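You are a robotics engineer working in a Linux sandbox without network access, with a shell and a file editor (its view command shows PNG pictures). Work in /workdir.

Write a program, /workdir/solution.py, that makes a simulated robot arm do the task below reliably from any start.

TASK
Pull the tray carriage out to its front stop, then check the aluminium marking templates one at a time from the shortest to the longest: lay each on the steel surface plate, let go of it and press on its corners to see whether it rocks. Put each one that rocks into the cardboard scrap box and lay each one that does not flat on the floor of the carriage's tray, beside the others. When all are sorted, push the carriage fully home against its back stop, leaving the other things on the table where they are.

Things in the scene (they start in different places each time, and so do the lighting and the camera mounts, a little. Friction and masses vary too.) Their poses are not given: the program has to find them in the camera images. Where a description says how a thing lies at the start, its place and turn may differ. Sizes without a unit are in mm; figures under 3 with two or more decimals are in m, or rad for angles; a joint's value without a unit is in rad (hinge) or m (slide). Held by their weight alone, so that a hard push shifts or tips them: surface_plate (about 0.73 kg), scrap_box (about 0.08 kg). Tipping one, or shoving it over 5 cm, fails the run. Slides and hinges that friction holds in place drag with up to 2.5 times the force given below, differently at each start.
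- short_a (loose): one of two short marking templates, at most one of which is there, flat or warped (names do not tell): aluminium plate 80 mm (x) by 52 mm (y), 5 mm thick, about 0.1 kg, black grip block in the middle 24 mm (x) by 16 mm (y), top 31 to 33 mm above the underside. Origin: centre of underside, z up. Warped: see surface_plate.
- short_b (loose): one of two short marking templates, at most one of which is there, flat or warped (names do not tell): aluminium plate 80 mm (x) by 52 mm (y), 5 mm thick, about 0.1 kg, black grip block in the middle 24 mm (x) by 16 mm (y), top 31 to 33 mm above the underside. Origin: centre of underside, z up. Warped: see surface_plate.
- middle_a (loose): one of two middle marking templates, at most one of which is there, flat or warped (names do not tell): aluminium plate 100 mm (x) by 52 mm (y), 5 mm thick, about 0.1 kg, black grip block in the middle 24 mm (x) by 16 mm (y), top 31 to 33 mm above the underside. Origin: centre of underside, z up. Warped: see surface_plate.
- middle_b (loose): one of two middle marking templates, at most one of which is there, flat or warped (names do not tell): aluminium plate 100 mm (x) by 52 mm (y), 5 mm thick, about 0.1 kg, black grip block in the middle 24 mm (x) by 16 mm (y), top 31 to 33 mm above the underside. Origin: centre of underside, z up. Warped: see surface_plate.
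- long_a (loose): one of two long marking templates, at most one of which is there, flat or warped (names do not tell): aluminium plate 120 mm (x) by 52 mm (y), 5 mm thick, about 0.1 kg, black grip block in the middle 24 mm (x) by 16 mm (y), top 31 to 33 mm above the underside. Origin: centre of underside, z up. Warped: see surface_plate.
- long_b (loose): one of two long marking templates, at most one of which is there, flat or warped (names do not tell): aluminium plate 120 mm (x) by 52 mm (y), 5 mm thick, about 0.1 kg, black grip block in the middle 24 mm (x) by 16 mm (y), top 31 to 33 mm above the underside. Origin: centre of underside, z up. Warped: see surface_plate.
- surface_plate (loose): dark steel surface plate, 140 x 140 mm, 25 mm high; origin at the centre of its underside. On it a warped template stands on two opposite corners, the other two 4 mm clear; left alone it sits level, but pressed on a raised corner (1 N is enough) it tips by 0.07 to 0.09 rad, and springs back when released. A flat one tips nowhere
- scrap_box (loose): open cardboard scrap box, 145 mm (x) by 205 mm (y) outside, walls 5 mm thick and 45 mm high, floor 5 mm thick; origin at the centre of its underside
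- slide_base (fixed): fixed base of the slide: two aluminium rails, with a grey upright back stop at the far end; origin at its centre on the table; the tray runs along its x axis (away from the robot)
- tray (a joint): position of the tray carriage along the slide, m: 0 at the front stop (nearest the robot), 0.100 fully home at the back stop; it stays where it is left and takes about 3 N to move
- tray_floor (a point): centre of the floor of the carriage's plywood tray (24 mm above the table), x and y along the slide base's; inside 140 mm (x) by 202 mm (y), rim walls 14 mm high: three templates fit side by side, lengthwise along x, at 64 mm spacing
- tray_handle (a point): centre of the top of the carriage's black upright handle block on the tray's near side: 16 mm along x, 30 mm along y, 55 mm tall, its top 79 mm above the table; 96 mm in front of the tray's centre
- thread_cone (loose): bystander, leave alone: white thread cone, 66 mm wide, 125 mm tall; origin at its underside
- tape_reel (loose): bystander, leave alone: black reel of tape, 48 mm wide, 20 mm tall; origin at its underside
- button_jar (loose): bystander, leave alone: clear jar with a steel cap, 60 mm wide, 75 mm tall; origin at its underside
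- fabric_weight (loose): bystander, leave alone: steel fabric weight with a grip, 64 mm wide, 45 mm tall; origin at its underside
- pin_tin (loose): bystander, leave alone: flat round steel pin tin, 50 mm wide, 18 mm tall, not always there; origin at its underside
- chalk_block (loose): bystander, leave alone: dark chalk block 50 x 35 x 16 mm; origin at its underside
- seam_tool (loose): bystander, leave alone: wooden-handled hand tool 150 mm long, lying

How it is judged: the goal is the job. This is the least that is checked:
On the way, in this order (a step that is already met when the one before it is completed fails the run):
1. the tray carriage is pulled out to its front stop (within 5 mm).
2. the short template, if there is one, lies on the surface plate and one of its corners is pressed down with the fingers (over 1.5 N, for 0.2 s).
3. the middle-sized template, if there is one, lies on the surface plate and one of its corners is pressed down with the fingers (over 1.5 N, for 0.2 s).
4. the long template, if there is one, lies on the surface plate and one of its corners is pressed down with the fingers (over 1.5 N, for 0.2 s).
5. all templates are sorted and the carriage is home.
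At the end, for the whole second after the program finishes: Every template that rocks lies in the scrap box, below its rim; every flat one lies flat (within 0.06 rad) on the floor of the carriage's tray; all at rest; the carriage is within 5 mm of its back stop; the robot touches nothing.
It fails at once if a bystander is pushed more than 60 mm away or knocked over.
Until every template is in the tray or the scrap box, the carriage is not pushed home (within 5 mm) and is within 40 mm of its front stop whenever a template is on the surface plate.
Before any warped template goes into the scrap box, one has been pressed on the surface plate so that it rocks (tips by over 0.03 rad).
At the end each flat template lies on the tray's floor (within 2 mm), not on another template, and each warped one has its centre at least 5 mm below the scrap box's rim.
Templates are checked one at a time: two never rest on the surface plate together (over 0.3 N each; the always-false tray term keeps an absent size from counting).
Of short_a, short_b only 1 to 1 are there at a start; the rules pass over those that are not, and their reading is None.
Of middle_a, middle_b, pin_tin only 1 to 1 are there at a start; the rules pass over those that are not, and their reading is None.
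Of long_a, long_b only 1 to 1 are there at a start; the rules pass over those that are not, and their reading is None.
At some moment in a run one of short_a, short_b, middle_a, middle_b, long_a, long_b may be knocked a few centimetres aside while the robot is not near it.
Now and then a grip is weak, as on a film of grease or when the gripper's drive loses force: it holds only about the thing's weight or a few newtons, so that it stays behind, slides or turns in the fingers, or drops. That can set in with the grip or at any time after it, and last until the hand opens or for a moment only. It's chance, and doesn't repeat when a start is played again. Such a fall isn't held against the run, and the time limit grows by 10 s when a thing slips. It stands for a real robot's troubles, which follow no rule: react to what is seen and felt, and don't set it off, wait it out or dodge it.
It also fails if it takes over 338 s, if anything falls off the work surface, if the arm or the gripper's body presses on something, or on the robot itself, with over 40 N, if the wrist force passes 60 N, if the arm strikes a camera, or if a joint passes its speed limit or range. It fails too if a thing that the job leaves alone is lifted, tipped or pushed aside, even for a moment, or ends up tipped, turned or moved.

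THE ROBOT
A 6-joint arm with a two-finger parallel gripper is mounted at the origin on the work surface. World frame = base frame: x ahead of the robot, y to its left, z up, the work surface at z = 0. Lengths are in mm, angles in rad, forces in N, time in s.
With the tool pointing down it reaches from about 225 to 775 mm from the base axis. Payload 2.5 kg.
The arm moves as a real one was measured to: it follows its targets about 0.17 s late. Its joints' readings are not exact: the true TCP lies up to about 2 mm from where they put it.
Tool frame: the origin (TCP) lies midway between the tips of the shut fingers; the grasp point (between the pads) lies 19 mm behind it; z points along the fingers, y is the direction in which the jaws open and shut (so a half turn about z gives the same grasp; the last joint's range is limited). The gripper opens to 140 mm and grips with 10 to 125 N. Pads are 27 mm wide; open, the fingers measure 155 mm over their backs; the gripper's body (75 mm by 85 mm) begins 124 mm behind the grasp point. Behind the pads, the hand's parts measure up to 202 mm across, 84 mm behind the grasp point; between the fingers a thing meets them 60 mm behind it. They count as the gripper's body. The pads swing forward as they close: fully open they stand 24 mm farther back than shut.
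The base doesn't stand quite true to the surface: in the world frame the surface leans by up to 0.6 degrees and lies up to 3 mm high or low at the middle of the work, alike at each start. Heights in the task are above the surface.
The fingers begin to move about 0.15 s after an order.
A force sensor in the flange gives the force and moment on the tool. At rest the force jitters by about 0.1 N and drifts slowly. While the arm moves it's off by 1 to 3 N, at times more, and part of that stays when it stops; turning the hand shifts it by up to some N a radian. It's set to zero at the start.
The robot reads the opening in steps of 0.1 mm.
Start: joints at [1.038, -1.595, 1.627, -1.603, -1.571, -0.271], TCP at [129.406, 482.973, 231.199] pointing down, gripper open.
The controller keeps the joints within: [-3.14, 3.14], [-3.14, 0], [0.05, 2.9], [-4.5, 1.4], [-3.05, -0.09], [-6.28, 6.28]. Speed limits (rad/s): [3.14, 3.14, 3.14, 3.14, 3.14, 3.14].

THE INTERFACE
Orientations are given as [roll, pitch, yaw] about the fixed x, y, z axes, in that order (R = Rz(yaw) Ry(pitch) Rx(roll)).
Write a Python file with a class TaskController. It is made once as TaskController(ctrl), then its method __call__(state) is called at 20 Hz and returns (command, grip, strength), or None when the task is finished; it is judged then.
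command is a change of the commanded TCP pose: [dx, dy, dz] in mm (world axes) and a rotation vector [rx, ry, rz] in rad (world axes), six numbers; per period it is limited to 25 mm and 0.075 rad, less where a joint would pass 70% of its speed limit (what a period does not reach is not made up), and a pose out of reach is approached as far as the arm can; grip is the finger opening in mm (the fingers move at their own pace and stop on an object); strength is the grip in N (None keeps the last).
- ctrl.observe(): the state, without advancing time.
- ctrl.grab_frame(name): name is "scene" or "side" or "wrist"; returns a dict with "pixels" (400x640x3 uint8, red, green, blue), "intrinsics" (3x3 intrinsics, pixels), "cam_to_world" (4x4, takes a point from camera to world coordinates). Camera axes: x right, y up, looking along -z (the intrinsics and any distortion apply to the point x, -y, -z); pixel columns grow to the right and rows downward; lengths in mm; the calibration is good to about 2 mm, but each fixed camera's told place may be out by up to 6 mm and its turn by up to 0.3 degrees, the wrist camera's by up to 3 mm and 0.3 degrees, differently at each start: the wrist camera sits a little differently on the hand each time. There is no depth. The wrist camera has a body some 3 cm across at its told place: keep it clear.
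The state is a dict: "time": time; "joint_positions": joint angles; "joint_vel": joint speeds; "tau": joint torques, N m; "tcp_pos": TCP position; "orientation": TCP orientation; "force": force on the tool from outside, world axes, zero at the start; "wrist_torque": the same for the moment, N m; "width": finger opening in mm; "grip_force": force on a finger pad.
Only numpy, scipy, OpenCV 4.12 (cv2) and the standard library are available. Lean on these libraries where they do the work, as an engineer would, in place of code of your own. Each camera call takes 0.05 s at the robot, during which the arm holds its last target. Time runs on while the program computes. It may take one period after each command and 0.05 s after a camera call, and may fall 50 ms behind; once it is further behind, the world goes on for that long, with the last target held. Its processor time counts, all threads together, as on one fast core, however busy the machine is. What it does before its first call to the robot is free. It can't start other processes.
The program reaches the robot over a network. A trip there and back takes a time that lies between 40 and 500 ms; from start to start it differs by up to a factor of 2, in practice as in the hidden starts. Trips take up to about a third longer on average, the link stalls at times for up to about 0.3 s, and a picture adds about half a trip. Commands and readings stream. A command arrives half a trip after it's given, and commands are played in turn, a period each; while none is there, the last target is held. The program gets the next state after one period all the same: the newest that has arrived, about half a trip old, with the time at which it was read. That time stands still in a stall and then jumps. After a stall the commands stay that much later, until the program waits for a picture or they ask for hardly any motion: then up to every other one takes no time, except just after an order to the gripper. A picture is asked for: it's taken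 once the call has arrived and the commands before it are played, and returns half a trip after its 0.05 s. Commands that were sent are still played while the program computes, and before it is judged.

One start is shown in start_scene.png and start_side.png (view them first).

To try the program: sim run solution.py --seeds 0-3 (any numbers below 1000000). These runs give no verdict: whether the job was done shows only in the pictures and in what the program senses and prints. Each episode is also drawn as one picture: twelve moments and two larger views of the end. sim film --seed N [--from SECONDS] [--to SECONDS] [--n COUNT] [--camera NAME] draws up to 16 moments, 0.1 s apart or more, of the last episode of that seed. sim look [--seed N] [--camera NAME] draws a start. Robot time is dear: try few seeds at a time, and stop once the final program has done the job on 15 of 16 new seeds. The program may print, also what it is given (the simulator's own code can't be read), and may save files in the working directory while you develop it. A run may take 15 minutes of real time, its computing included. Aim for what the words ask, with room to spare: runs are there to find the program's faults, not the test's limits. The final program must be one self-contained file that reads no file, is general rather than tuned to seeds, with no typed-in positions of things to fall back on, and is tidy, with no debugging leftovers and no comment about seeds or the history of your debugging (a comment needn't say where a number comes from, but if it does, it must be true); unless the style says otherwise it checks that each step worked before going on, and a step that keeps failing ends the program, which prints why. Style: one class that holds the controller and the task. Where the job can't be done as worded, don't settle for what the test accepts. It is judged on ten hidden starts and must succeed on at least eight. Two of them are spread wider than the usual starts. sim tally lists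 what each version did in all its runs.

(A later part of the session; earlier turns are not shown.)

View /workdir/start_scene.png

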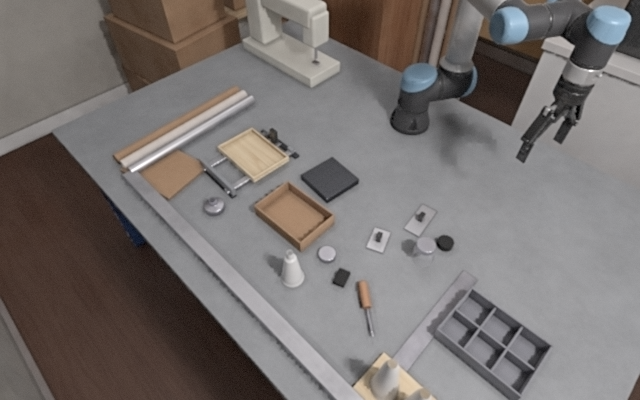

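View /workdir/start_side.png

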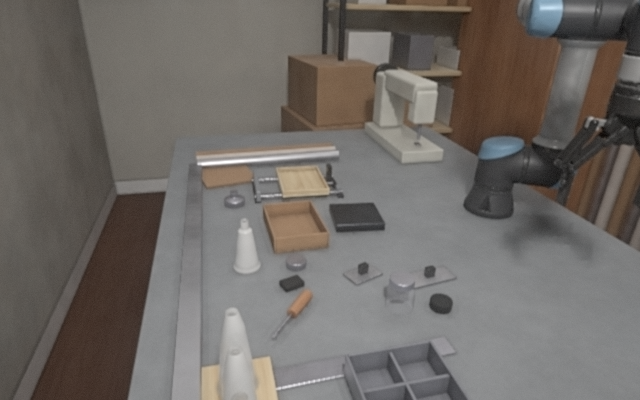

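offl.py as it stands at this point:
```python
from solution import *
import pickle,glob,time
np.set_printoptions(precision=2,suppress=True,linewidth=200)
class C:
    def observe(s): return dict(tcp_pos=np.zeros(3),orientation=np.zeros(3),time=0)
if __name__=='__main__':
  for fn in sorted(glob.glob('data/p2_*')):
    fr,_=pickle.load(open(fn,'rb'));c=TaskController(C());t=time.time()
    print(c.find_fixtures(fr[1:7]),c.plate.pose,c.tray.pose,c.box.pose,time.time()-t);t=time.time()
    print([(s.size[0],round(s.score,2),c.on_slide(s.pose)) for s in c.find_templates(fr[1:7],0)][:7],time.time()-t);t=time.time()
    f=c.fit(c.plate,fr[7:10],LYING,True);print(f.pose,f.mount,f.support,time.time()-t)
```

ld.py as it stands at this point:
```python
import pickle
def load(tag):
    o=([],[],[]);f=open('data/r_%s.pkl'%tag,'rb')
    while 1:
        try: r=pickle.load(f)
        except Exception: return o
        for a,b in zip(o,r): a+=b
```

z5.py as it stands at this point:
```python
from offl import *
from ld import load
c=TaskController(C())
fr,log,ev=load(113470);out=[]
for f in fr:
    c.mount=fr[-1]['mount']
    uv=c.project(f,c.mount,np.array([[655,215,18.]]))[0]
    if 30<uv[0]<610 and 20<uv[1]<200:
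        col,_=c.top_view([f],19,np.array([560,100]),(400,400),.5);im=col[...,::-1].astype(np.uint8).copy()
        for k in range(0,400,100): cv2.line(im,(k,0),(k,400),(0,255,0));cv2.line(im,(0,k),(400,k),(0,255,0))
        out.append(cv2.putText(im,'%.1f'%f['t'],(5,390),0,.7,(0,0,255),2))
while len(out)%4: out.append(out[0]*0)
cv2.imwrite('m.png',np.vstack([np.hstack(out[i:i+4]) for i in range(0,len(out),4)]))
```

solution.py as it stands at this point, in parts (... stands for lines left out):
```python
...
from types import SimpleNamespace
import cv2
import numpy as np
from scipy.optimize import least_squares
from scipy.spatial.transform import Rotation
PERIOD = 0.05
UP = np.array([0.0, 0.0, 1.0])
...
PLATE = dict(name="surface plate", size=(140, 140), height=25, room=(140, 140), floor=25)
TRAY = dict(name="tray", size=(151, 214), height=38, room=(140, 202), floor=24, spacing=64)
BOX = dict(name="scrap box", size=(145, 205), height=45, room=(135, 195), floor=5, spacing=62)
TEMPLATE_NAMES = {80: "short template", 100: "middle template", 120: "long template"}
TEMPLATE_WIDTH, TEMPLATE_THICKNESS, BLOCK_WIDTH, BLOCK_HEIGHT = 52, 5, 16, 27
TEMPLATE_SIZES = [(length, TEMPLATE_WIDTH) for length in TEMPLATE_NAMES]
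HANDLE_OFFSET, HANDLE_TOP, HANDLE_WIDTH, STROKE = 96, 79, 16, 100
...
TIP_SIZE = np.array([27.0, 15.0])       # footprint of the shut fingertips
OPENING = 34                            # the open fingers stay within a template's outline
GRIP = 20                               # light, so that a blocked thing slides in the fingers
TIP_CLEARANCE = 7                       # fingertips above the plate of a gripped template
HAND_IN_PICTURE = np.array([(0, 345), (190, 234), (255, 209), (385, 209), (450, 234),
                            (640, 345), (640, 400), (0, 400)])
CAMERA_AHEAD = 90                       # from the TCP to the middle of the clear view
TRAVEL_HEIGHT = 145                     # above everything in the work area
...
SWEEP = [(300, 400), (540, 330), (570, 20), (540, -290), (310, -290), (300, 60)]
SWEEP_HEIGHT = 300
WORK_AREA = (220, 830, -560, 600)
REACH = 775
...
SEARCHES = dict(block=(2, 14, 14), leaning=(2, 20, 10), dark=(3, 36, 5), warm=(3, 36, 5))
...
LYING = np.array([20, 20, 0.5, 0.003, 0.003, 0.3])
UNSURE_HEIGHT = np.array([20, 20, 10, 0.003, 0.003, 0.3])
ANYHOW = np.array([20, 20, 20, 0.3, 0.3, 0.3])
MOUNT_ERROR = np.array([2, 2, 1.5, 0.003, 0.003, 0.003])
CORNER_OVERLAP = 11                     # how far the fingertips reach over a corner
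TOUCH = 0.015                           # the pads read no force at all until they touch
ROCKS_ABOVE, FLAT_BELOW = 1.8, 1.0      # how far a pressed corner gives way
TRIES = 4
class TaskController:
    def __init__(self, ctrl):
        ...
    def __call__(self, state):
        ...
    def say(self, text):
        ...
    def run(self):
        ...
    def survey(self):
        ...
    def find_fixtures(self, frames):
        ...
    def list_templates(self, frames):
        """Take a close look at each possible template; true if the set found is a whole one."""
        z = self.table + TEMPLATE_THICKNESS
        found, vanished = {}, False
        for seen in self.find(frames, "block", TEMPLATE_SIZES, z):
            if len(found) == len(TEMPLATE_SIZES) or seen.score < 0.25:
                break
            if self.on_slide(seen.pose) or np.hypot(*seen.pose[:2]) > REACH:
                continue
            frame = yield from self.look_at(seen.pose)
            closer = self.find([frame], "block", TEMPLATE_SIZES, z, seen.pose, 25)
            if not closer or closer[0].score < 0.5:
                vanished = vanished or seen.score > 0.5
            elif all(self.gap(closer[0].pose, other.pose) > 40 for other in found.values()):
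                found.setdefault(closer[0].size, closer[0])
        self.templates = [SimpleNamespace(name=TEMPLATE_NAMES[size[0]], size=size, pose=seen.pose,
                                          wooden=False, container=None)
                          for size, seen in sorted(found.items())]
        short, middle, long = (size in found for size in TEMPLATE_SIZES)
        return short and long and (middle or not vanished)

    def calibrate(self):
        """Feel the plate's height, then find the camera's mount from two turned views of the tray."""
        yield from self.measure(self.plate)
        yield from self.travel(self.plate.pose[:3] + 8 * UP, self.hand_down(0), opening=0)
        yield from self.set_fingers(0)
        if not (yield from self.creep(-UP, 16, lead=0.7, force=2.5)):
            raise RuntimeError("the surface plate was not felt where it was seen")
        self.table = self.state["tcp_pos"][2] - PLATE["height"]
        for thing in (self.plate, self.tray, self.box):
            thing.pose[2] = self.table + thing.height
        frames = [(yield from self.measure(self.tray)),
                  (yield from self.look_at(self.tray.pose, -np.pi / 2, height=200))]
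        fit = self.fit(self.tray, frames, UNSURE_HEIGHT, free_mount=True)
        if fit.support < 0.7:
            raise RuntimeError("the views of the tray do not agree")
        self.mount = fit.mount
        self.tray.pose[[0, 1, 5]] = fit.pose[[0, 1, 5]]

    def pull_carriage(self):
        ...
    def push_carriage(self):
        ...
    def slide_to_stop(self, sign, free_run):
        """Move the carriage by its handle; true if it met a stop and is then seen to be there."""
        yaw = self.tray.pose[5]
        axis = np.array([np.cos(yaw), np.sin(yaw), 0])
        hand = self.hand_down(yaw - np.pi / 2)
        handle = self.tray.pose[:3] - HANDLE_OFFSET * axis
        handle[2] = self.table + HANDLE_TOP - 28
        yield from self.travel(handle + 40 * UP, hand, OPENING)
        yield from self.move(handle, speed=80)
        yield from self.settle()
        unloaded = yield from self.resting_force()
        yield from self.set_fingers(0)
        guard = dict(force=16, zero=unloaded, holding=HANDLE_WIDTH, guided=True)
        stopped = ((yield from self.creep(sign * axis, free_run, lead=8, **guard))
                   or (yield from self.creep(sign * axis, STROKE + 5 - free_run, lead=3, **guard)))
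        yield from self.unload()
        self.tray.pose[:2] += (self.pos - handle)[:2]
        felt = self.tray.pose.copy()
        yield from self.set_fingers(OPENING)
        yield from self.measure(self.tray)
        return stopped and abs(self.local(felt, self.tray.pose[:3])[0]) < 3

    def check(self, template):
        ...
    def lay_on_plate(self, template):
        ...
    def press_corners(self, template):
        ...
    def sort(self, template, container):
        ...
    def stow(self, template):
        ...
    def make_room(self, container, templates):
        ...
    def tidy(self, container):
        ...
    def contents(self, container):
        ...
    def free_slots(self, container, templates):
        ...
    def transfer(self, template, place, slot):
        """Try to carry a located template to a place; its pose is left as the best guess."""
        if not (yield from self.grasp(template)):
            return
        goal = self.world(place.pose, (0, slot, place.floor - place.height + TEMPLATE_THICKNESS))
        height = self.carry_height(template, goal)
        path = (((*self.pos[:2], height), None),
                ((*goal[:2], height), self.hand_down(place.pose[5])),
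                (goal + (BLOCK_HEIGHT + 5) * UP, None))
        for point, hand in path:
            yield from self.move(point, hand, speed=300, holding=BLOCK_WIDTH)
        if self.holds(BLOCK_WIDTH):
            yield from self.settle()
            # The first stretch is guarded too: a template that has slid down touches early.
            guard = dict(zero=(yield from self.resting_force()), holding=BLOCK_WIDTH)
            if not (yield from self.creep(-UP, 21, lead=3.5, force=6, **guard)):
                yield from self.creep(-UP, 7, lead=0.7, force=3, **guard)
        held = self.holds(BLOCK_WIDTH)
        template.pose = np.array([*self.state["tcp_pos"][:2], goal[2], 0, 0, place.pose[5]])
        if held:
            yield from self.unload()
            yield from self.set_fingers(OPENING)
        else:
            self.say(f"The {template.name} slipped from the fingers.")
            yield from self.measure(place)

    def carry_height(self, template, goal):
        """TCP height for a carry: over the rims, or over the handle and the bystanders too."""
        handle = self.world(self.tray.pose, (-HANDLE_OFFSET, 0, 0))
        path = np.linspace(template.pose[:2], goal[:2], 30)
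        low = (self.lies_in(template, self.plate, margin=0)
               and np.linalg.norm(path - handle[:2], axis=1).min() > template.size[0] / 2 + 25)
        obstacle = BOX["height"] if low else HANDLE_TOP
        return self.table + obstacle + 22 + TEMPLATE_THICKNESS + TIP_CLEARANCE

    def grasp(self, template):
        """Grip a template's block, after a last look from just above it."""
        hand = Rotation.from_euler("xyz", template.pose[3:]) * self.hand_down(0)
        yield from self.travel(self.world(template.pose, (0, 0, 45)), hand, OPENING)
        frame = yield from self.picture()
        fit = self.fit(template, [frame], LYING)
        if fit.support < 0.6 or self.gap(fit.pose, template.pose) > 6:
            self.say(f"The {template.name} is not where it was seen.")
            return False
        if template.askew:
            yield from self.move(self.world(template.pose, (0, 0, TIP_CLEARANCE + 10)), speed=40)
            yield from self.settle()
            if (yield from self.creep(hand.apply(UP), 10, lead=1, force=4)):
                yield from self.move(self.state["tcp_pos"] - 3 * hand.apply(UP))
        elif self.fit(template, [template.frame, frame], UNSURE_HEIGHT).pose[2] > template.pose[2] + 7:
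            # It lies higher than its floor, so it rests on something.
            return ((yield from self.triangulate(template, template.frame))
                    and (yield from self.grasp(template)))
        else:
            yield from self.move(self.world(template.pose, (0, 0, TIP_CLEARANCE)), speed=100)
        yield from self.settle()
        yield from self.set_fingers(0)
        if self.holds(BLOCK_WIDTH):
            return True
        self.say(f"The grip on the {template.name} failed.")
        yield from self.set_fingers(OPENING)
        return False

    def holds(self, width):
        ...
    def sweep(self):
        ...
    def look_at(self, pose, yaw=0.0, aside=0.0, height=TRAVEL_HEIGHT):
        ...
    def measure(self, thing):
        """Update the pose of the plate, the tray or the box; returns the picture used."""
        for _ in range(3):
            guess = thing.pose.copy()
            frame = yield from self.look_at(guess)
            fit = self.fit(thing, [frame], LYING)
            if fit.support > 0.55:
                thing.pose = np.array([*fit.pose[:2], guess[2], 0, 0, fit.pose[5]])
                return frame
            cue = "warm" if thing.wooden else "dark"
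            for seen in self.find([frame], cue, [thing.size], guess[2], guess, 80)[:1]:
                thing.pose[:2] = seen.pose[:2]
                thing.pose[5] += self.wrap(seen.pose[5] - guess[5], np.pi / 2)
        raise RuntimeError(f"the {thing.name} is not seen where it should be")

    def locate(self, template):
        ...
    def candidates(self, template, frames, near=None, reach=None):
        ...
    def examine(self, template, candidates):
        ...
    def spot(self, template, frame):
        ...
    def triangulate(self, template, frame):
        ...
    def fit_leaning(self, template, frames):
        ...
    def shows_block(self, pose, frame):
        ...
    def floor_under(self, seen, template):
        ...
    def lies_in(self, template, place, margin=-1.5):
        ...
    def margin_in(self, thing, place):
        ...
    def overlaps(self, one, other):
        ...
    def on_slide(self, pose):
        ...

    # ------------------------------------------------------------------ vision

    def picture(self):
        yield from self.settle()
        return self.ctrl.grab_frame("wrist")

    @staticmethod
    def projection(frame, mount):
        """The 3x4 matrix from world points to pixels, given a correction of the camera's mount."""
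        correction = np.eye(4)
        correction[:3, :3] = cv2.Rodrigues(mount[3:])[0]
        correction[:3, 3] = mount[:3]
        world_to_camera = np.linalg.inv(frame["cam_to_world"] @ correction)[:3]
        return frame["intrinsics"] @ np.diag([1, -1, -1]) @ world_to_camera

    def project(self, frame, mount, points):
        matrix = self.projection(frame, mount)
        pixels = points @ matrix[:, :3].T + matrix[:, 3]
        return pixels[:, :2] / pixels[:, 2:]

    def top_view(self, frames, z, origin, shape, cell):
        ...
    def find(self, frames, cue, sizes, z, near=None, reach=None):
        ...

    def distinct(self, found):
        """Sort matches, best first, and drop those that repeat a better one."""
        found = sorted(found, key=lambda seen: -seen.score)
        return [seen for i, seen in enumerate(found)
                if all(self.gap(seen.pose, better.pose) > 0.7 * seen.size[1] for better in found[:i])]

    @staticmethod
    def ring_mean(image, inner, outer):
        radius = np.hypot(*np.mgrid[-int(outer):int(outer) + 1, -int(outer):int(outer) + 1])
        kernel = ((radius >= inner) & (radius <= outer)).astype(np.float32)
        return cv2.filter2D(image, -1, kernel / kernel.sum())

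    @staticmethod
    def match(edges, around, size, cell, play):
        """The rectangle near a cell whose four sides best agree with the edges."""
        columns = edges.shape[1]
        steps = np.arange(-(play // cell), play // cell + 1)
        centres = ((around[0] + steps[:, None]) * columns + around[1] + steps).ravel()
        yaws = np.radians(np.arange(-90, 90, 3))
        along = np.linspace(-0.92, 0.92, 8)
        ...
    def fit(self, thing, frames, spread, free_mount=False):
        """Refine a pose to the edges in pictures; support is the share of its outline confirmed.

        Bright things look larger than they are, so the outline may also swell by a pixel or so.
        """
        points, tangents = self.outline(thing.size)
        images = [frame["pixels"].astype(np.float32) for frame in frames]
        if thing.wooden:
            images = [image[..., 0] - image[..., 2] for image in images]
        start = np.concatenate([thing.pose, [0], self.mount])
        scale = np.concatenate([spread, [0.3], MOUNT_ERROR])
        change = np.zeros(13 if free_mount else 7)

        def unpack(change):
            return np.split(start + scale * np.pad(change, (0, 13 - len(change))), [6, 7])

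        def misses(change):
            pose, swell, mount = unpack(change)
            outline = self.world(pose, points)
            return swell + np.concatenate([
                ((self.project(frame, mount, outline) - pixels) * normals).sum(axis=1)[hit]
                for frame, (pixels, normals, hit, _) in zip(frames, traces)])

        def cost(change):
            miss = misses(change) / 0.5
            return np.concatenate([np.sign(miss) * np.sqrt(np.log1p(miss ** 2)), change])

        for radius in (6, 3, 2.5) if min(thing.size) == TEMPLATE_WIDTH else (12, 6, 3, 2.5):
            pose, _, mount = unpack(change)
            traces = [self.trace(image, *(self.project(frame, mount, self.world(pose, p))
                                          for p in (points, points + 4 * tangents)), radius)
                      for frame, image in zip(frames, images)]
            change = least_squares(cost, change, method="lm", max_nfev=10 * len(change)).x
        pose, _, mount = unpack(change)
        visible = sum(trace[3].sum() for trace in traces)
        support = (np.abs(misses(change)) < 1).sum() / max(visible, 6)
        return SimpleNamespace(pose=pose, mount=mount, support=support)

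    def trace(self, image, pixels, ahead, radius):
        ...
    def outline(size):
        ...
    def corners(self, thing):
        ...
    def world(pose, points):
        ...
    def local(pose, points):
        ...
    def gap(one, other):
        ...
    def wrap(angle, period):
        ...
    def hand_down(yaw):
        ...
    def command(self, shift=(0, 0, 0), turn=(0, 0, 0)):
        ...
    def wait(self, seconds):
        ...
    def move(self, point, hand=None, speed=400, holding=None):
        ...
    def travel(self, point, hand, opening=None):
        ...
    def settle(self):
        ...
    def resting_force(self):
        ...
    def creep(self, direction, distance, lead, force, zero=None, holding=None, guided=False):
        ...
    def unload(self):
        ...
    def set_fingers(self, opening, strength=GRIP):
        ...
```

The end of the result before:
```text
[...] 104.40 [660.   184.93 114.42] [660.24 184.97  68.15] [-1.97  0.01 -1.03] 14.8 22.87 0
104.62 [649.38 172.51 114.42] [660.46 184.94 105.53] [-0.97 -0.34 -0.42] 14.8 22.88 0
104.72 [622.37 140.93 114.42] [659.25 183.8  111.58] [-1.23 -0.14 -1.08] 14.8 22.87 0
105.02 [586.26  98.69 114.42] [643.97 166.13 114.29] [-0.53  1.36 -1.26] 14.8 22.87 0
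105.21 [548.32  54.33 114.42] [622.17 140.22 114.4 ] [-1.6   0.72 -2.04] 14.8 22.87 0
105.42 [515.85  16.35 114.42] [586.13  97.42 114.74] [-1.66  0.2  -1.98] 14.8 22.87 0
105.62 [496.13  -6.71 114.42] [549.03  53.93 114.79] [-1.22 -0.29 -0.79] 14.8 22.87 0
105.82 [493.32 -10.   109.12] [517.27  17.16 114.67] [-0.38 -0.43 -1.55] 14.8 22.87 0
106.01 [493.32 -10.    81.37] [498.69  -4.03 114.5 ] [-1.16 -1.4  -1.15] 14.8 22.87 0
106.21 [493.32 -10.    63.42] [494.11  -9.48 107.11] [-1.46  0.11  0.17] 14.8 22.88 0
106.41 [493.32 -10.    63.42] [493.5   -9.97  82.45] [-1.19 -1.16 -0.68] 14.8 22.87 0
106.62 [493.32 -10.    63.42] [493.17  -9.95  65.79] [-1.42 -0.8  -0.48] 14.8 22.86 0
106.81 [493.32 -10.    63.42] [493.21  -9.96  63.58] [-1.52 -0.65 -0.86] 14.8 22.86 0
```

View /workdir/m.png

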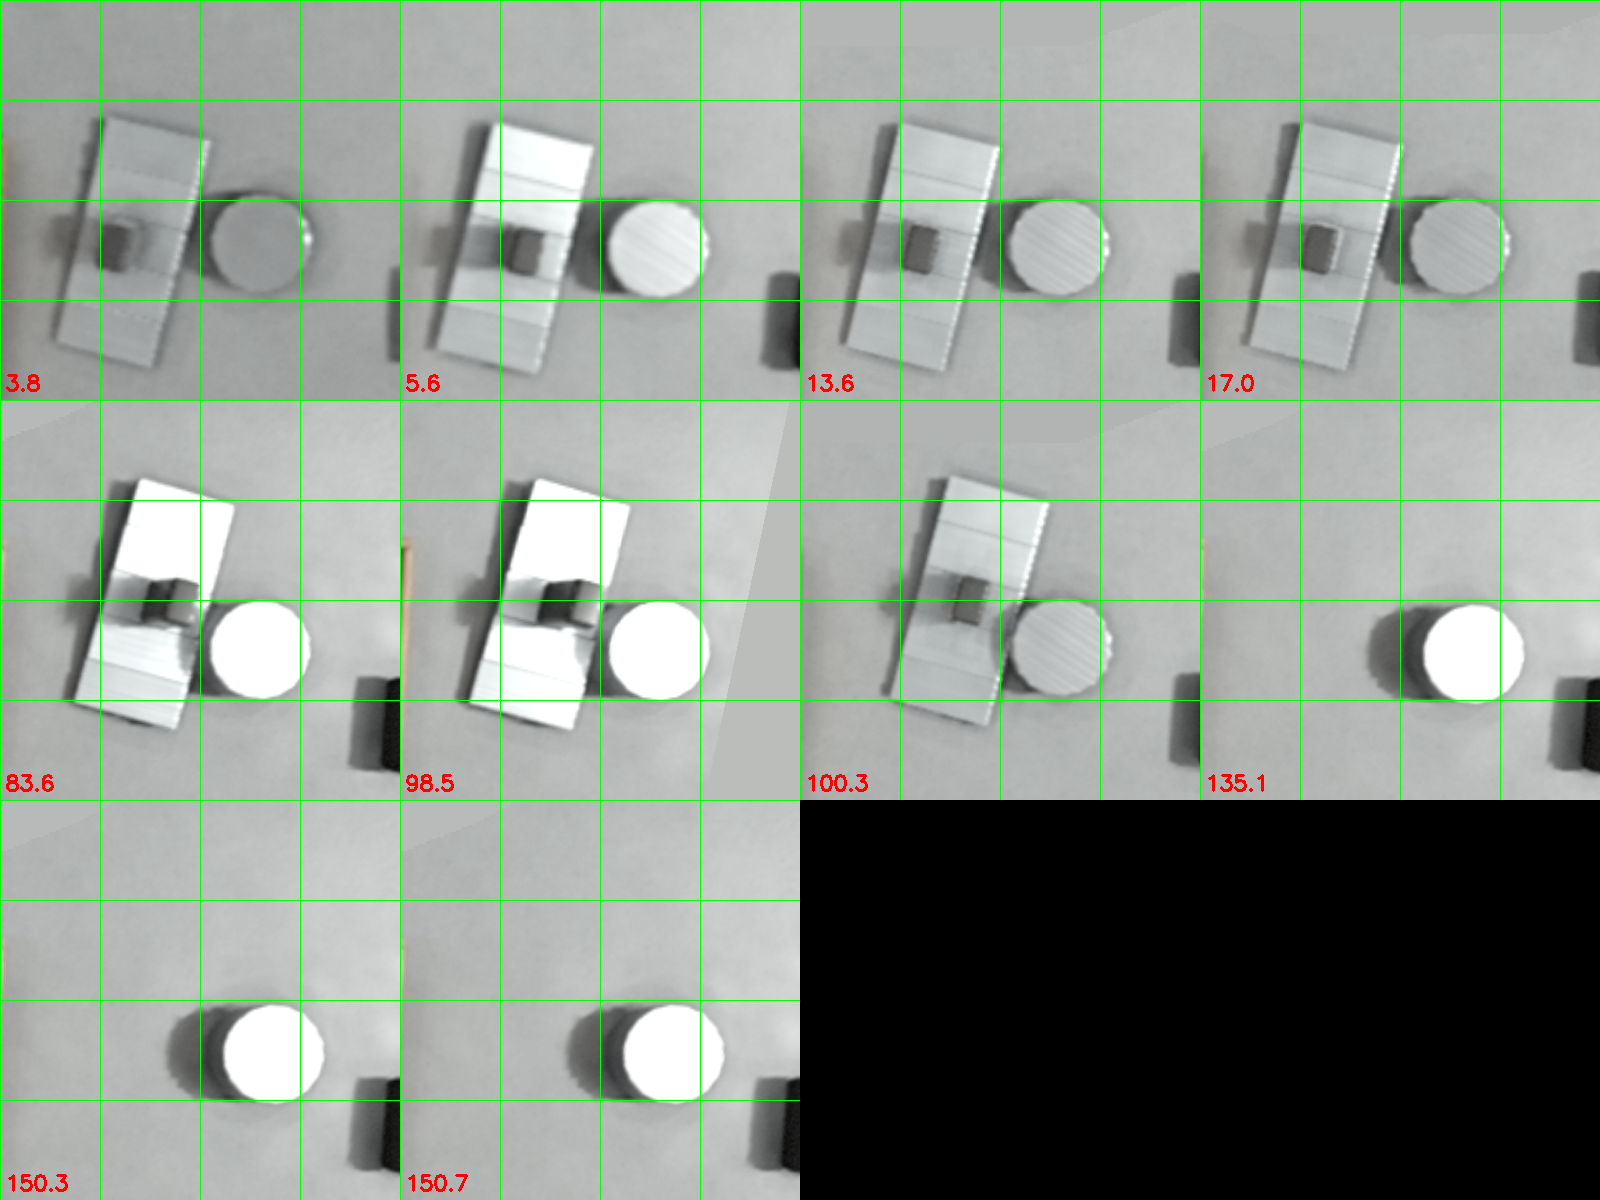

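```bash
cd /workdir; python3 - <<'E'
s=open('solution.py').read()
def rep(a,b):
    global s
    assert s.count(a)==1,(a,s.count(a));s=s.replace(a,b)
rep('''        yield from self.set_fingers(0)
        if self.holds(BLOCK_WIDTH):
            return True
''','''        yield from self.close_on(BLOCK_WIDTH)
        if self.holds(BLOCK_WIDTH):
            return True
''')
rep('''        yield from self.set_fingers(0)
        guard''','''        yield from self.close_on(HANDLE_WIDTH)
        guard''')
s+='''
    def close_on(self, width):
        """Grip a thing, meeting it slowly so that the first finger does not flick it aside."""
        self.strength = GRIP
        for opening in np.arange(width + 8, width - 3, -0.75):
            self.opening = opening
            yield self.command()
        yield from self.set_fingers(0)
'''
rep('''        goal = self.world(place.pose, (0, slot,''','''        yield from self.draw_back(template)
        goal = self.world(place.pose, (0, slot,''')
rep('''    def carry_height(''','''    def draw_back(self, template):
        """A knocked template may touch a bystander: ease it back the way it came before lifting."""
        if template.first_seen is not None:
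            way = template.first_seen - template.pose[:2]
            if np.linalg.norm(way) > 8:
                yield from self.move(self.pos + (*(8 * way / np.linalg.norm(way)), 1), speed=25)
        template.first_seen = None

    def carry_height(''')
rep("wooden=False, container=None)","first_seen=seen.pose[:2].copy(), wooden=False,\n                                          container=None)")
rep('''        if fit.support < 0.6 or self.gap(fit.pose, template.pose) > 6:''','''        if (fit.support < 0.5 or self.gap(fit.pose, template.pose) > 5
                or not self.shows_block(template.pose, frame)):''')
rep('''        for radius in (6, 3, 2.5) if min(thing.size) == TEMPLATE_WIDTH else (12, 6, 3, 2.5):''','''        small = min(thing.size) == TEMPLATE_WIDTH
        for radius in (6, 3, 2.5) if small else (12, 6, 3, 2.5):''')
rep("(np.abs(misses(change)) < 1).sum()","(np.abs(misses(change)) < (1 if small else 2)).sum()")
rep("if fit.support > 0.55:","if fit.support > 0.6:")
open('solution.py','w').write(s)
E
cat > z6.py <<'E'
from offl import *
from ld import load
c=TaskController(C());M=[];B=[]
for fn in sorted(glob.glob('data/r_*')):
    fr,log,ev=load(fn[7:-4])
    for e in ev:
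        if e[1]=='fit' and e[3]==1:
            f=min(fr,key=lambda f:abs(f['t']-e[0]));c.mount=f['mount']
            if e[2]==(140,140): M.append(c.fit(SimpleNamespace(pose=e[5],size=e[2],wooden=False),[f],LYING).support)
            elif e[2][1]==52 and f['cam_to_world'][2,3]<320:
                sh=[]
                for x,y,z in ((7,3,27),(30,12,0)):
                    p=c.project(f,c.mount,c.world(e[5],[(i*x,j*y,z) for i in(-1,1) for j in(-1,1)]))[None].astype(np.float32)
                    sh.append(cv2.remap(f['pixels'],p,None,1).mean(2))
                B.append(sh[0].max()/np.median(sh[1]))
print(np.sort(M)[:8],np.sort(B)[-10:],np.median(B))
E
python3 z6.py; cat solution.py devtail.py > dev.py; sim run dev.py --seeds 2; python3 z5.py
```

View /workdir/m.png

```text
[0.77 0.8  0.82 0.82 0.82 0.86 0.86 0.86] [0.53 0.53 0.54 0.55 0.55 0.55 0.57 0.62 0.63 1.01] 0.4479113116658099
seed 2: ran (172.91 s, 0.92 s of it while the program computed)
  peaks (forces smoothed over 0.04 s; joint_speed as a share of its limit): {'wrist_N': 34.26, 'joint_speed': 0.46}
  printed:
    tag 113470
    [  18.9] Found: short template, long template
    [  46.9] The carriage is at its front stop.
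    [  82.8] The corners of the short template give [0.6 3.4 0.7 3.4] mm.
    [ 100.3] The short template lies in the scrap box.
    [ 136.1] The corners of the long template give [0.7 3.6 0.8 3.6] mm.
    [ 154.0] The long template lies in the scrap box.
    [ 171.4] All templates are sorted and the carriage is home.
seed 2 drawn, picture: /workdir/pics/film_36_2.png
1 run
```

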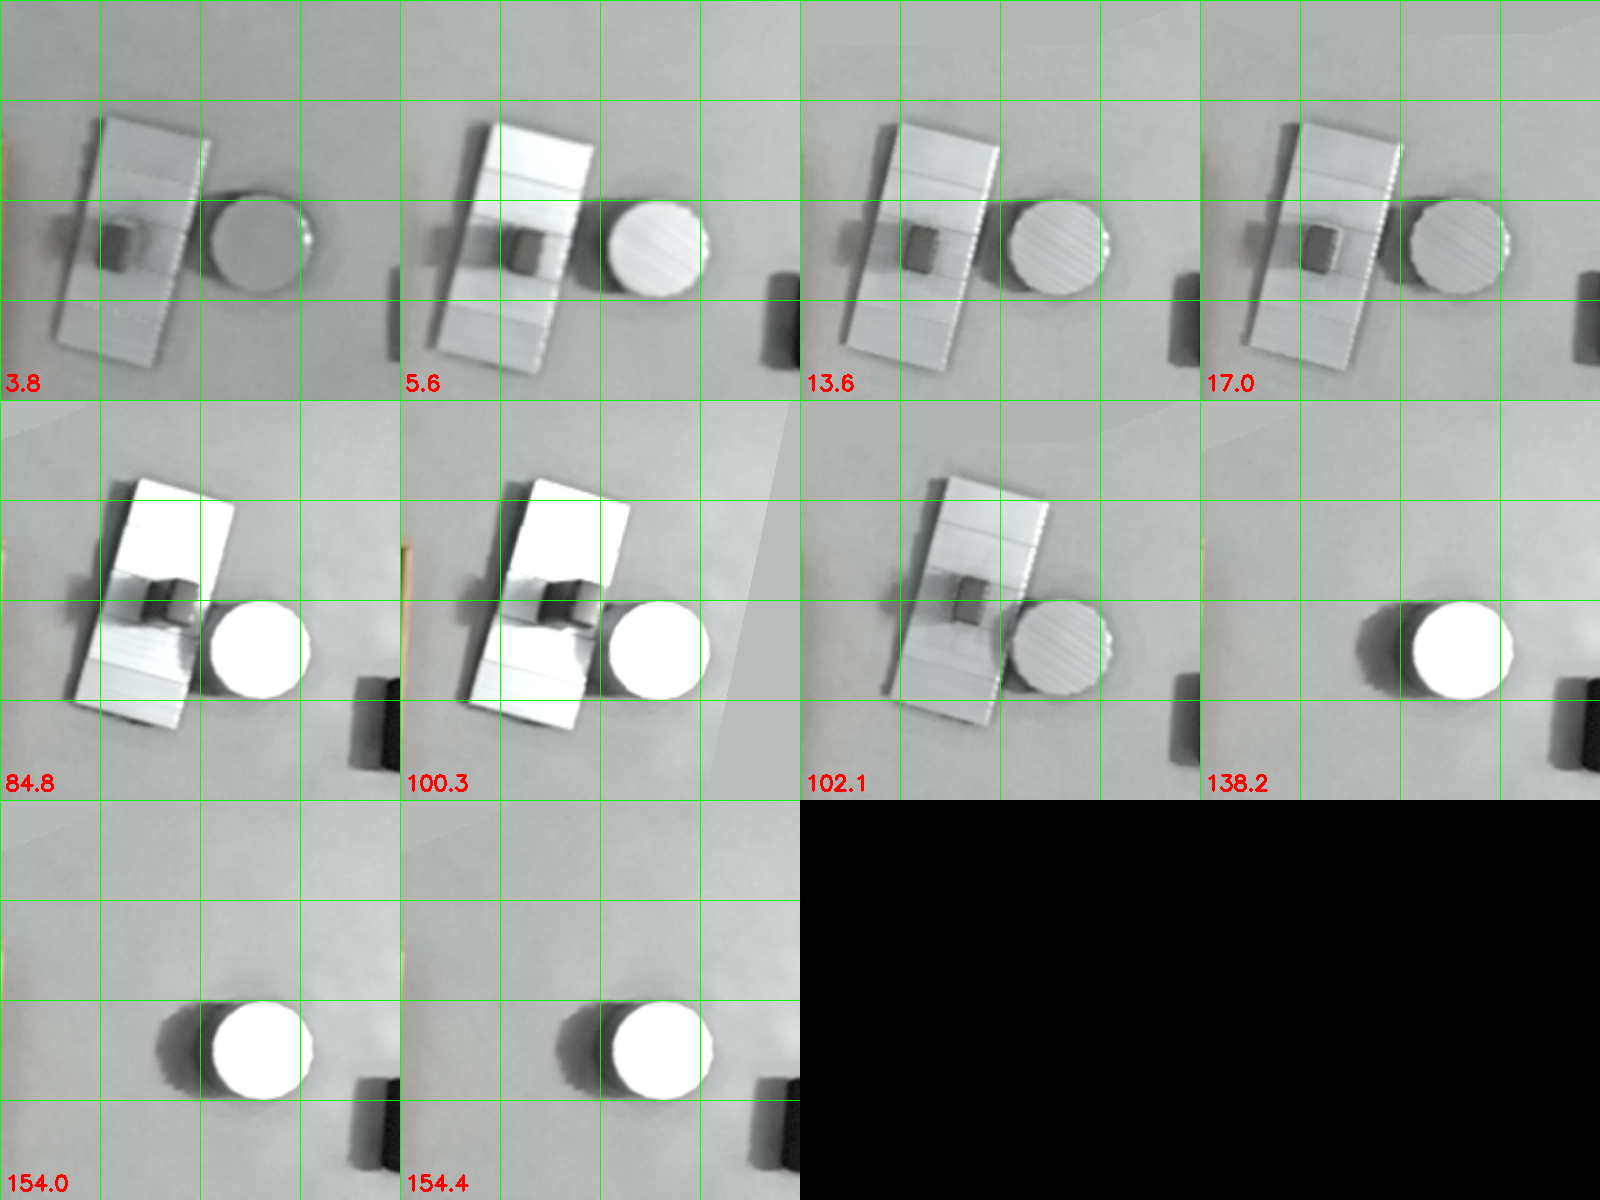

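```bash
cd /workdir; python3 - <<'E'
s=open('solution.py').read()
def cut(a,b,new):
    global s
    i=s.index(a);j=s.index(b,i);s=s[:i]+new+s[j:]
def rep(a,b):
    global s
    assert s.count(a)==1,(a,s.count(a));s=s.replace(a,b)
cut("    def draw_back(","    def carry_height",'''    @staticmethod
    def way_back(template):
        """Direction from a knocked template, which may touch a bystander, back to free space."""
        if template.first_seen is None:
            return np.zeros(3)
        way = np.array([*(template.first_seen - template.pose[:2]), 0])
        return way / np.linalg.norm(way) if np.linalg.norm(way) > 8 else np.zeros(3)

''')
rep('''        yield from self.draw_back(template)
''','''        yield from self.move(self.pos + 8 * self.way_back(template) + UP, speed=25)
        template.first_seen = None
''')
rep('''            yield from self.move(self.world(template.pose, (0, 0, TIP_CLEARANCE)), speed=100)
''','''            # Gripping a little to the free side keeps the closing fingers from pushing the other way.
            aside = np.clip(6 * self.way_back(template) @ self.world(template.pose * (0, 0, 0, 1, 1, 1), (0, 1, 0)), -2, 2)
            yield from self.move(self.world(template.pose, (0, aside, TIP_CLEARANCE)), speed=100)
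''')
rep('''            aside = np.clip(6 * self.way_back(template) @ self.world(template.pose * (0, 0, 0, 1, 1, 1), (0, 1, 0)), -2, 2)
''','''            free_side = self.local(template.pose, template.pose[:3] + self.way_back(template))[1]
            aside = np.clip(6 * free_side, -2, 2)
''')
open('solution.py','w').write(s)
E
sed -n 1,400p solution.py; awk 'length>105{print FILENAME": "FNR}' solution.py; wc -l solution.py
```

```text
"""Check marking templates for rocking and sort them into the tray or the scrap box.

Every thing is tracked as its top outline: a rectangle with a pose (x, y, z, roll, pitch, yaw),
found in the wrist camera's pictures. Steps that move the robot are generators which yield one
command per period. Lengths are in mm, angles in rad, forces in N, time in s.
"""
from types import SimpleNamespace

import cv2
import numpy as np
from scipy.optimize import least_squares
from scipy.spatial.transform import Rotation

PERIOD = 0.05
UP = np.array([0.0, 0.0, 1.0])

# The things: outline, its height above the table, and the room inside and its floor's height.
PLATE = dict(name="surface plate", size=(140, 140), height=25, room=(140, 140), floor=25)
TRAY = dict(name="tray", size=(151, 214), height=38, room=(140, 202), floor=24, spacing=64)
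BOX = dict(name="scrap box", size=(145, 205), height=45, room=(135, 195), floor=5, spacing=62)
TEMPLATE_NAMES = {80: "short template", 100: "middle template", 120: "long template"}
TEMPLATE_WIDTH, TEMPLATE_THICKNESS, BLOCK_WIDTH, BLOCK_HEIGHT = 52, 5, 16, 27
TEMPLATE_SIZES = [(length, TEMPLATE_WIDTH) for length in TEMPLATE_NAMES]
HANDLE_OFFSET, HANDLE_TOP, HANDLE_WIDTH, STROKE = 96, 79, 16, 100

# The hand.
TIP_SIZE = np.array([27.0, 15.0])       # footprint of the shut fingertips
OPENING = 34                            # the open fingers stay within a template's outline
GRIP = 20                               # light, so that a blocked thing slides in the fingers
TIP_CLEARANCE = 7                       # fingertips above the plate of a gripped template
HAND_IN_PICTURE = np.array([(0, 345), (190, 234), (255, 209), (385, 209), (450, 234),
                            (640, 345), (640, 400), (0, 400)])
CAMERA_AHEAD = 90                       # from the TCP to the middle of the clear view
TRAVEL_HEIGHT = 145                     # above everything in the work area

# The survey covers the table within reach in front of the robot.
SWEEP = [(300, 400), (540, 330), (570, 20), (540, -290), (310, -290), (300, 60)]
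SWEEP_HEIGHT = 300
WORK_AREA = (220, 830, -560, 600)
REACH = 775

# For each cue: the size of a search cell, the play round a proposed place, the places tried.
SEARCHES = dict(block=(2, 14, 14), leaning=(2, 20, 10), dark=(3, 36, 5), warm=(3, 36, 5))

# How far a fit may move each pose component from its guess (one standard deviation).
LYING = np.array([20, 20, 0.5, 0.003, 0.003, 0.3])
UNSURE_HEIGHT = np.array([20, 20, 10, 0.003, 0.003, 0.3])
ANYHOW = np.array([20, 20, 20, 0.3, 0.3, 0.3])
MOUNT_ERROR = np.array([2, 2, 1.5, 0.003, 0.003, 0.003])

CORNER_OVERLAP = 11                     # how far the fingertips reach over a corner
TOUCH = 0.015                           # the pads read no force at all until they touch
ROCKS_ABOVE, FLAT_BELOW = 1.8, 1.0      # how far a pressed corner gives way
TRIES = 4


class TaskController:
    def __init__(self, ctrl):
        cv2.setNumThreads(1)
        self.ctrl = ctrl
        self.state = ctrl.observe()
        self.pos = np.array(self.state["tcp_pos"], float)
        self.rot = Rotation.from_euler("xyz", self.state["orientation"])
        self.opening, self.strength = OPENING, GRIP
        self.clear_view = np.zeros((400, 640), np.uint8)
        self.clear_view[3:, 3:-3] = 1
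        cv2.fillPoly(self.clear_view, [HAND_IN_PICTURE], 0)
        self.mount = np.zeros(6)        # correction of the wrist camera's told pose
        self.table = 0.0                # height of the work surface
        self.first_touch = None         # TCP height at which the pads first felt something
        self.plate = self.tray = self.box = self.front_stop = None
        self.templates = []
        self.job = self.run()

    def __call__(self, state):
        self.state = state
        if self.first_touch is None and state["grip_force"] > TOUCH:
            self.first_touch = state["tcp_pos"][2]
        try:
            return next(self.job), self.opening, self.strength
        except StopIteration:
            return None
        except RuntimeError as error:
            self.say(f"Stopped: {error}")
            return None

    def say(self, text):
        print(f"[{self.state['time']:6.1f}] {text}")

    # ------------------------------------------------------------------ the task

    def run(self):
        yield from self.survey()
        yield from self.calibrate()
        yield from self.pull_carriage()
        yield from self.measure(self.plate)
        for template in self.templates:
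            rocks = yield from self.check(template)
            yield from self.sort(template, self.box if rocks else self.tray)
        for container in (self.box, self.tray):
            if self.contents(container):
                yield from self.tidy(container)
        yield from self.push_carriage()
        self.say("All templates are sorted and the carriage is home.")

    def survey(self):
        """Find the plate, the tray, the box and the templates."""
        for _ in range(3):
            frames = yield from self.sweep()
            if self.find_fixtures(frames) and (yield from self.list_templates(frames)):
                self.say("Found: " + ", ".join(t.name for t in self.templates))
                return
        raise RuntimeError("the plate, the tray, the box or a template was not found")

    def find_fixtures(self, frames):
        plates = self.find(frames, "dark", [PLATE["size"]], self.table + PLATE["height"])
        wooden = self.find(frames, "warm", [BOX["size"]], self.table + 42)[:2]
        if not plates or len(wooden) < 2 or min(plates[0].score, wooden[1].score) < 0.3:
            return False
        wooden.sort(key=lambda seen: seen.warmth)       # plywood is paler than cardboard
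        self.plate, self.tray, self.box = (
            SimpleNamespace(pose=seen.pose, wooden=model is not PLATE, **model)
            for seen, model in zip([plates[0]] + wooden, (PLATE, TRAY, BOX)))
        self.plate.pose[5] = self.wrap(self.plate.pose[5], np.pi / 2)
        return True

    def list_templates(self, frames):
        """Take a close look at each possible template; true if the set found is a whole one."""
        z = self.table + TEMPLATE_THICKNESS
        found, vanished = {}, False
        for seen in self.find(frames, "block", TEMPLATE_SIZES, z):
            if len(found) == len(TEMPLATE_SIZES) or seen.score < 0.25:
                break
            if self.on_slide(seen.pose) or np.hypot(*seen.pose[:2]) > REACH:
                continue
            frame = yield from self.look_at(seen.pose)
            closer = self.find([frame], "block", TEMPLATE_SIZES, z, seen.pose, 25)
            if not closer or closer[0].score < 0.5:
                vanished = vanished or seen.score > 0.5
            elif all(self.gap(closer[0].pose, other.pose) > 40 for other in found.values()):
                found.setdefault(closer[0].size, closer[0])
        self.templates = [SimpleNamespace(name=TEMPLATE_NAMES[size[0]], size=size, pose=seen.pose,
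                                          first_seen=seen.pose[:2].copy(), wooden=False,
                                          container=None)
                          for size, seen in sorted(found.items())]
        short, middle, long = (size in found for size in TEMPLATE_SIZES)
        return short and long and (middle or not vanished)

    def calibrate(self):
        """Feel the plate's height, then find the camera's mount from two turned views of the tray."""
        yield from self.measure(self.plate)
        yield from self.travel(self.plate.pose[:3] + 8 * UP, self.hand_down(0), opening=0)
        yield from self.set_fingers(0)
        if not (yield from self.creep(-UP, 16, lead=0.7, force=2.5)):
            raise RuntimeError("the surface plate was not felt where it was seen")
        self.table = self.state["tcp_pos"][2] - PLATE["height"]
        for thing in (self.plate, self.tray, self.box):
            thing.pose[2] = self.table + thing.height
        frames = [(yield from self.measure(self.tray)),
                  (yield from self.look_at(self.tray.pose, -np.pi / 2, height=200))]
        fit = self.fit(self.tray, frames, UNSURE_HEIGHT, free_mount=True)
        if fit.support < 0.7:
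            raise RuntimeError("the views of the tray do not agree")
        self.mount = fit.mount
        self.tray.pose[[0, 1, 5]] = fit.pose[[0, 1, 5]]

    def pull_carriage(self):
        for _ in range(TRIES):
            if (yield from self.slide_to_stop(-1, 0)):
                self.front_stop = self.tray.pose.copy()
                self.say("The carriage is at its front stop.")
                return
        raise RuntimeError("the carriage could not be pulled to its front stop")

    def push_carriage(self):
        if not self.contents(self.tray):
            yield from self.measure(self.tray)
        for _ in range(TRIES):
            left = STROKE - self.local(self.front_stop, self.tray.pose[:3])[0]
            stopped = yield from self.slide_to_stop(1, max(left - 5, 0))
            if stopped and self.local(self.front_stop, self.tray.pose[:3])[0] > STROKE - 3:
                return
        raise RuntimeError("the carriage could not be pushed home")

    def slide_to_stop(self, sign, free_run):
        """Move the carriage by its handle; true if it met a stop and is then seen to be there."""
        yaw = self.tray.pose[5]
        axis = np.array([np.cos(yaw), np.sin(yaw), 0])
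        hand = self.hand_down(yaw - np.pi / 2)
        handle = self.tray.pose[:3] - HANDLE_OFFSET * axis
        handle[2] = self.table + HANDLE_TOP - 28
        yield from self.travel(handle + 40 * UP, hand, OPENING)
        yield from self.move(handle, speed=80)
        yield from self.settle()
        unloaded = yield from self.resting_force()
        yield from self.close_on(HANDLE_WIDTH)
        guard = dict(force=16, zero=unloaded, holding=HANDLE_WIDTH, guided=True)
        stopped = ((yield from self.creep(sign * axis, free_run, lead=8, **guard))
                   or (yield from self.creep(sign * axis, STROKE + 5 - free_run, lead=3, **guard)))
        yield from self.unload()
        self.tray.pose[:2] += (self.pos - handle)[:2]
        felt = self.tray.pose.copy()
        yield from self.set_fingers(OPENING)
        yield from self.measure(self.tray)
        return stopped and abs(self.local(felt, self.tray.pose[:3])[0]) < 3

    def check(self, template):
        """Lay a template on the plate and press its corners; true if it rocks."""
        for _ in range(2):
            yield from self.lay_on_plate(template)
            gives, heights = yield from self.press_corners(template)
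            self.say(f"The corners of the {template.name} give {np.round(gives, 1)} mm.")
            if np.abs(heights - TEMPLATE_THICKNESS).max() > 2.5:
                continue                                # a finger missed the template
            if max(gives[0::2].min(), gives[1::2].min()) > ROCKS_ABOVE:
                return True
            if gives.max() < FLAT_BELOW:
                return False
        raise RuntimeError(f"pressing the {template.name} gave no clear answer")

    def lay_on_plate(self, template):
        for attempt in range(TRIES + 1):
            yield from self.locate(template)
            if self.lies_in(template, self.plate, margin=2):
                return
            if attempt < TRIES:
                yield from self.transfer(template, self.plate, 0)
        raise RuntimeError(f"the {template.name} could not be laid on the surface plate")

    def press_corners(self, template):
        """Press the four corners in turn.

        Returns how far each gave way from the first touch until it was firm, and its height above
        the plate then. A raised corner sinks under almost no force until it meets the plate.
        """
        reach = np.array(template.size) / 2 + TIP_SIZE / 2 - CORNER_OVERLAP
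        starts = self.world(template.pose, [(*(reach * signs), 0)
                                            for signs in ((-1, 1), (1, 1), (1, -1), (-1, -1))])
        starts[:, 2] = self.plate.pose[2] + TEMPLATE_THICKNESS + 8
        yield from self.travel(starts[0], self.hand_down(template.pose[5]), opening=0)
        yield from self.set_fingers(0, 2 * GRIP)
        gives, heights = [], []
        for start in starts:
            yield from self.move(start)
            yield from self.settle()
            zero = yield from self.resting_force()
            self.first_touch = None
            if not ((yield from self.creep(-UP, 6, lead=1.5, force=4, zero=zero))
                    or (yield from self.creep(-UP, 9, lead=0.6, force=4, zero=zero))):
                raise RuntimeError(f"nothing was felt under a corner of the {template.name}")
            yield from self.wait(0.5)
            firm = self.state["tcp_pos"][2]
            gives.append(np.nan if self.first_touch is None else self.first_touch - firm)
            heights.append(firm - self.plate.pose[2])
            yield from self.move(start)
        return np.array(gives), np.array(heights)

    def sort(self, template, container):
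        yield from self.tidy(container)
        template.container = container
        yield from self.stow(template)
        self.say(f"The {template.name} lies in the {container.name}.")

    def stow(self, template):
        """Lay a template flat in its container, first straightening any that are in the way."""
        container = template.container
        for attempt in range(TRIES + 1):
            yield from self.locate(template)
            if self.lies_in(template, container):
                return
            if attempt == TRIES:
                break
            others = [t for t in self.contents(container) if t is not template]
            slots = self.free_slots(container, others)
            if slots:
                yield from self.transfer(template, container, slots[0])
            else:
                yield from self.make_room(container, others)
        raise RuntimeError(f"the {template.name} could not be laid in the {container.name}")

    def make_room(self, container, templates):
        """Move the template that blocks the most places into a single one."""
        for stray in sorted(templates, key=lambda t: len(self.free_slots(container, [t]))):
            slots = self.free_slots(container, [t for t in templates if t is not stray])
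            if slots:
                yield from self.locate(stray)
                yield from self.transfer(stray, container, slots[0])
                yield from self.locate(stray)
                return
        raise RuntimeError(f"there is no room in the {container.name}")

    def tidy(self, container):
        """Measure a container afresh and put back any of its templates that no longer lies flat."""
        frame = yield from self.measure(container)
        strays = [t for t in self.contents(container)
                  if not (self.spot(t, frame) and self.lies_in(t, container))]
        for template in strays:
            yield from self.locate(template)
        for template in strays:
            if not self.lies_in(template, container):
                yield from self.stow(template)

    def contents(self, container):
        return [t for t in self.templates if t.container is container]

    def free_slots(self, container, templates):
        """Which of a container's three places, given by their y, these templates leave free."""
        slots = [SimpleNamespace(y=y, size=(container.room[0], TEMPLATE_WIDTH + 8),
                                 pose=np.array([*self.world(container.pose, (0, y, 0)),
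                                                *container.pose[3:]]))
                 for y in (-container.spacing, 0, container.spacing)]
        return [slot.y for slot in slots if not any(self.overlaps(slot, t) for t in templates)]

    # ------------------------------------------------------------------ handling a template

    def transfer(self, template, place, slot):
        """Try to carry a located template to a place; its pose is left as the best guess."""
        if not (yield from self.grasp(template)):
            return
        yield from self.move(self.pos + 8 * self.way_back(template) + UP, speed=25)
        template.first_seen = None
        goal = self.world(place.pose, (0, slot, place.floor - place.height + TEMPLATE_THICKNESS))
        height = self.carry_height(template, goal)
        path = (((*self.pos[:2], height), None),
                ((*goal[:2], height), self.hand_down(place.pose[5])),
                (goal + (BLOCK_HEIGHT + 5) * UP, None))
        for point, hand in path:
            yield from self.move(point, hand, speed=300, holding=BLOCK_WIDTH)
        if self.holds(BLOCK_WIDTH):
            yield from self.settle()
            # The first stretch is guarded too: a template that has slid down touches early.
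            guard = dict(zero=(yield from self.resting_force()), holding=BLOCK_WIDTH)
            if not (yield from self.creep(-UP, 21, lead=3.5, force=6, **guard)):
                yield from self.creep(-UP, 7, lead=0.7, force=3, **guard)
        held = self.holds(BLOCK_WIDTH)
        template.pose = np.array([*self.state["tcp_pos"][:2], goal[2], 0, 0, place.pose[5]])
        if held:
            yield from self.unload()
            yield from self.set_fingers(OPENING)
        else:
            self.say(f"The {template.name} slipped from the fingers.")
            yield from self.measure(place)

    @staticmethod
    def way_back(template):
        """Direction from a knocked template, which may touch a bystander, back to free space."""
        if template.first_seen is None:
            return np.zeros(3)
        way = np.array([*(template.first_seen - template.pose[:2]), 0])
        return way / np.linalg.norm(way) if np.linalg.norm(way) > 8 else np.zeros(3)

    def carry_height(self, template, goal):
        """TCP height for a carry: over the rims, or over the handle and the bystanders too."""
        handle = self.world(self.tray.pose, (-HANDLE_OFFSET, 0, 0))
        path = np.linspace(template.pose[:2], goal[:2], 30)
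        low = (self.lies_in(template, self.plate, margin=0)
               and np.linalg.norm(path - handle[:2], axis=1).min() > template.size[0] / 2 + 25)
        obstacle = BOX["height"] if low else HANDLE_TOP
        return self.table + obstacle + 22 + TEMPLATE_THICKNESS + TIP_CLEARANCE

    def grasp(self, template):
        """Grip a template's block, after a last look from just above it."""
        hand = Rotation.from_euler("xyz", template.pose[3:]) * self.hand_down(0)
        yield from self.travel(self.world(template.pose, (0, 0, 45)), hand, OPENING)
        frame = yield from self.picture()
        fit = self.fit(template, [frame], LYING)
        if (fit.support < 0.5 or self.gap(fit.pose, template.pose) > 5
                or not self.shows_block(template.pose, frame)):
            self.say(f"The {template.name} is not where it was seen.")
            return False
        if template.askew:
            yield from self.move(self.world(template.pose, (0, 0, TIP_CLEARANCE + 10)), speed=40)
            yield from self.settle()
            if (yield from self.creep(hand.apply(UP), 10, lead=1, force=4)):
                yield from self.move(self.state["tcp_pos"] - 3 * hand.apply(UP))
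        elif self.fit(template, [template.frame, frame], UNSURE_HEIGHT).pose[2] > template.pose[2] + 7:
            # It lies higher than its floor, so it rests on something.
            return ((yield from self.triangulate(template, template.frame))
                    and (yield from self.grasp(template)))
        else:
            # Gripping a little to the free side keeps the closing fingers from pushing the other way.
            free_side = self.local(template.pose, template.pose[:3] + self.way_back(template))[1]
            aside = np.clip(6 * free_side, -2, 2)
            yield from self.move(self.world(template.pose, (0, aside, TIP_CLEARANCE)), speed=100)
        yield from self.settle()
        yield from self.close_on(BLOCK_WIDTH)
        if self.holds(BLOCK_WIDTH):
            return True
        self.say(f"The grip on the {template.name} failed.")
        yield from self.set_fingers(OPENING)
        return False

    def holds(self, width):
        """Whether the fingers stand at the width of what they should hold, if anything."""
        return width is None or abs(self.state["width"] - width) < 4

    # ------------------------------------------------------------------ keeping track of things

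    def sweep(self):
        frames = []
864 solution.py
```

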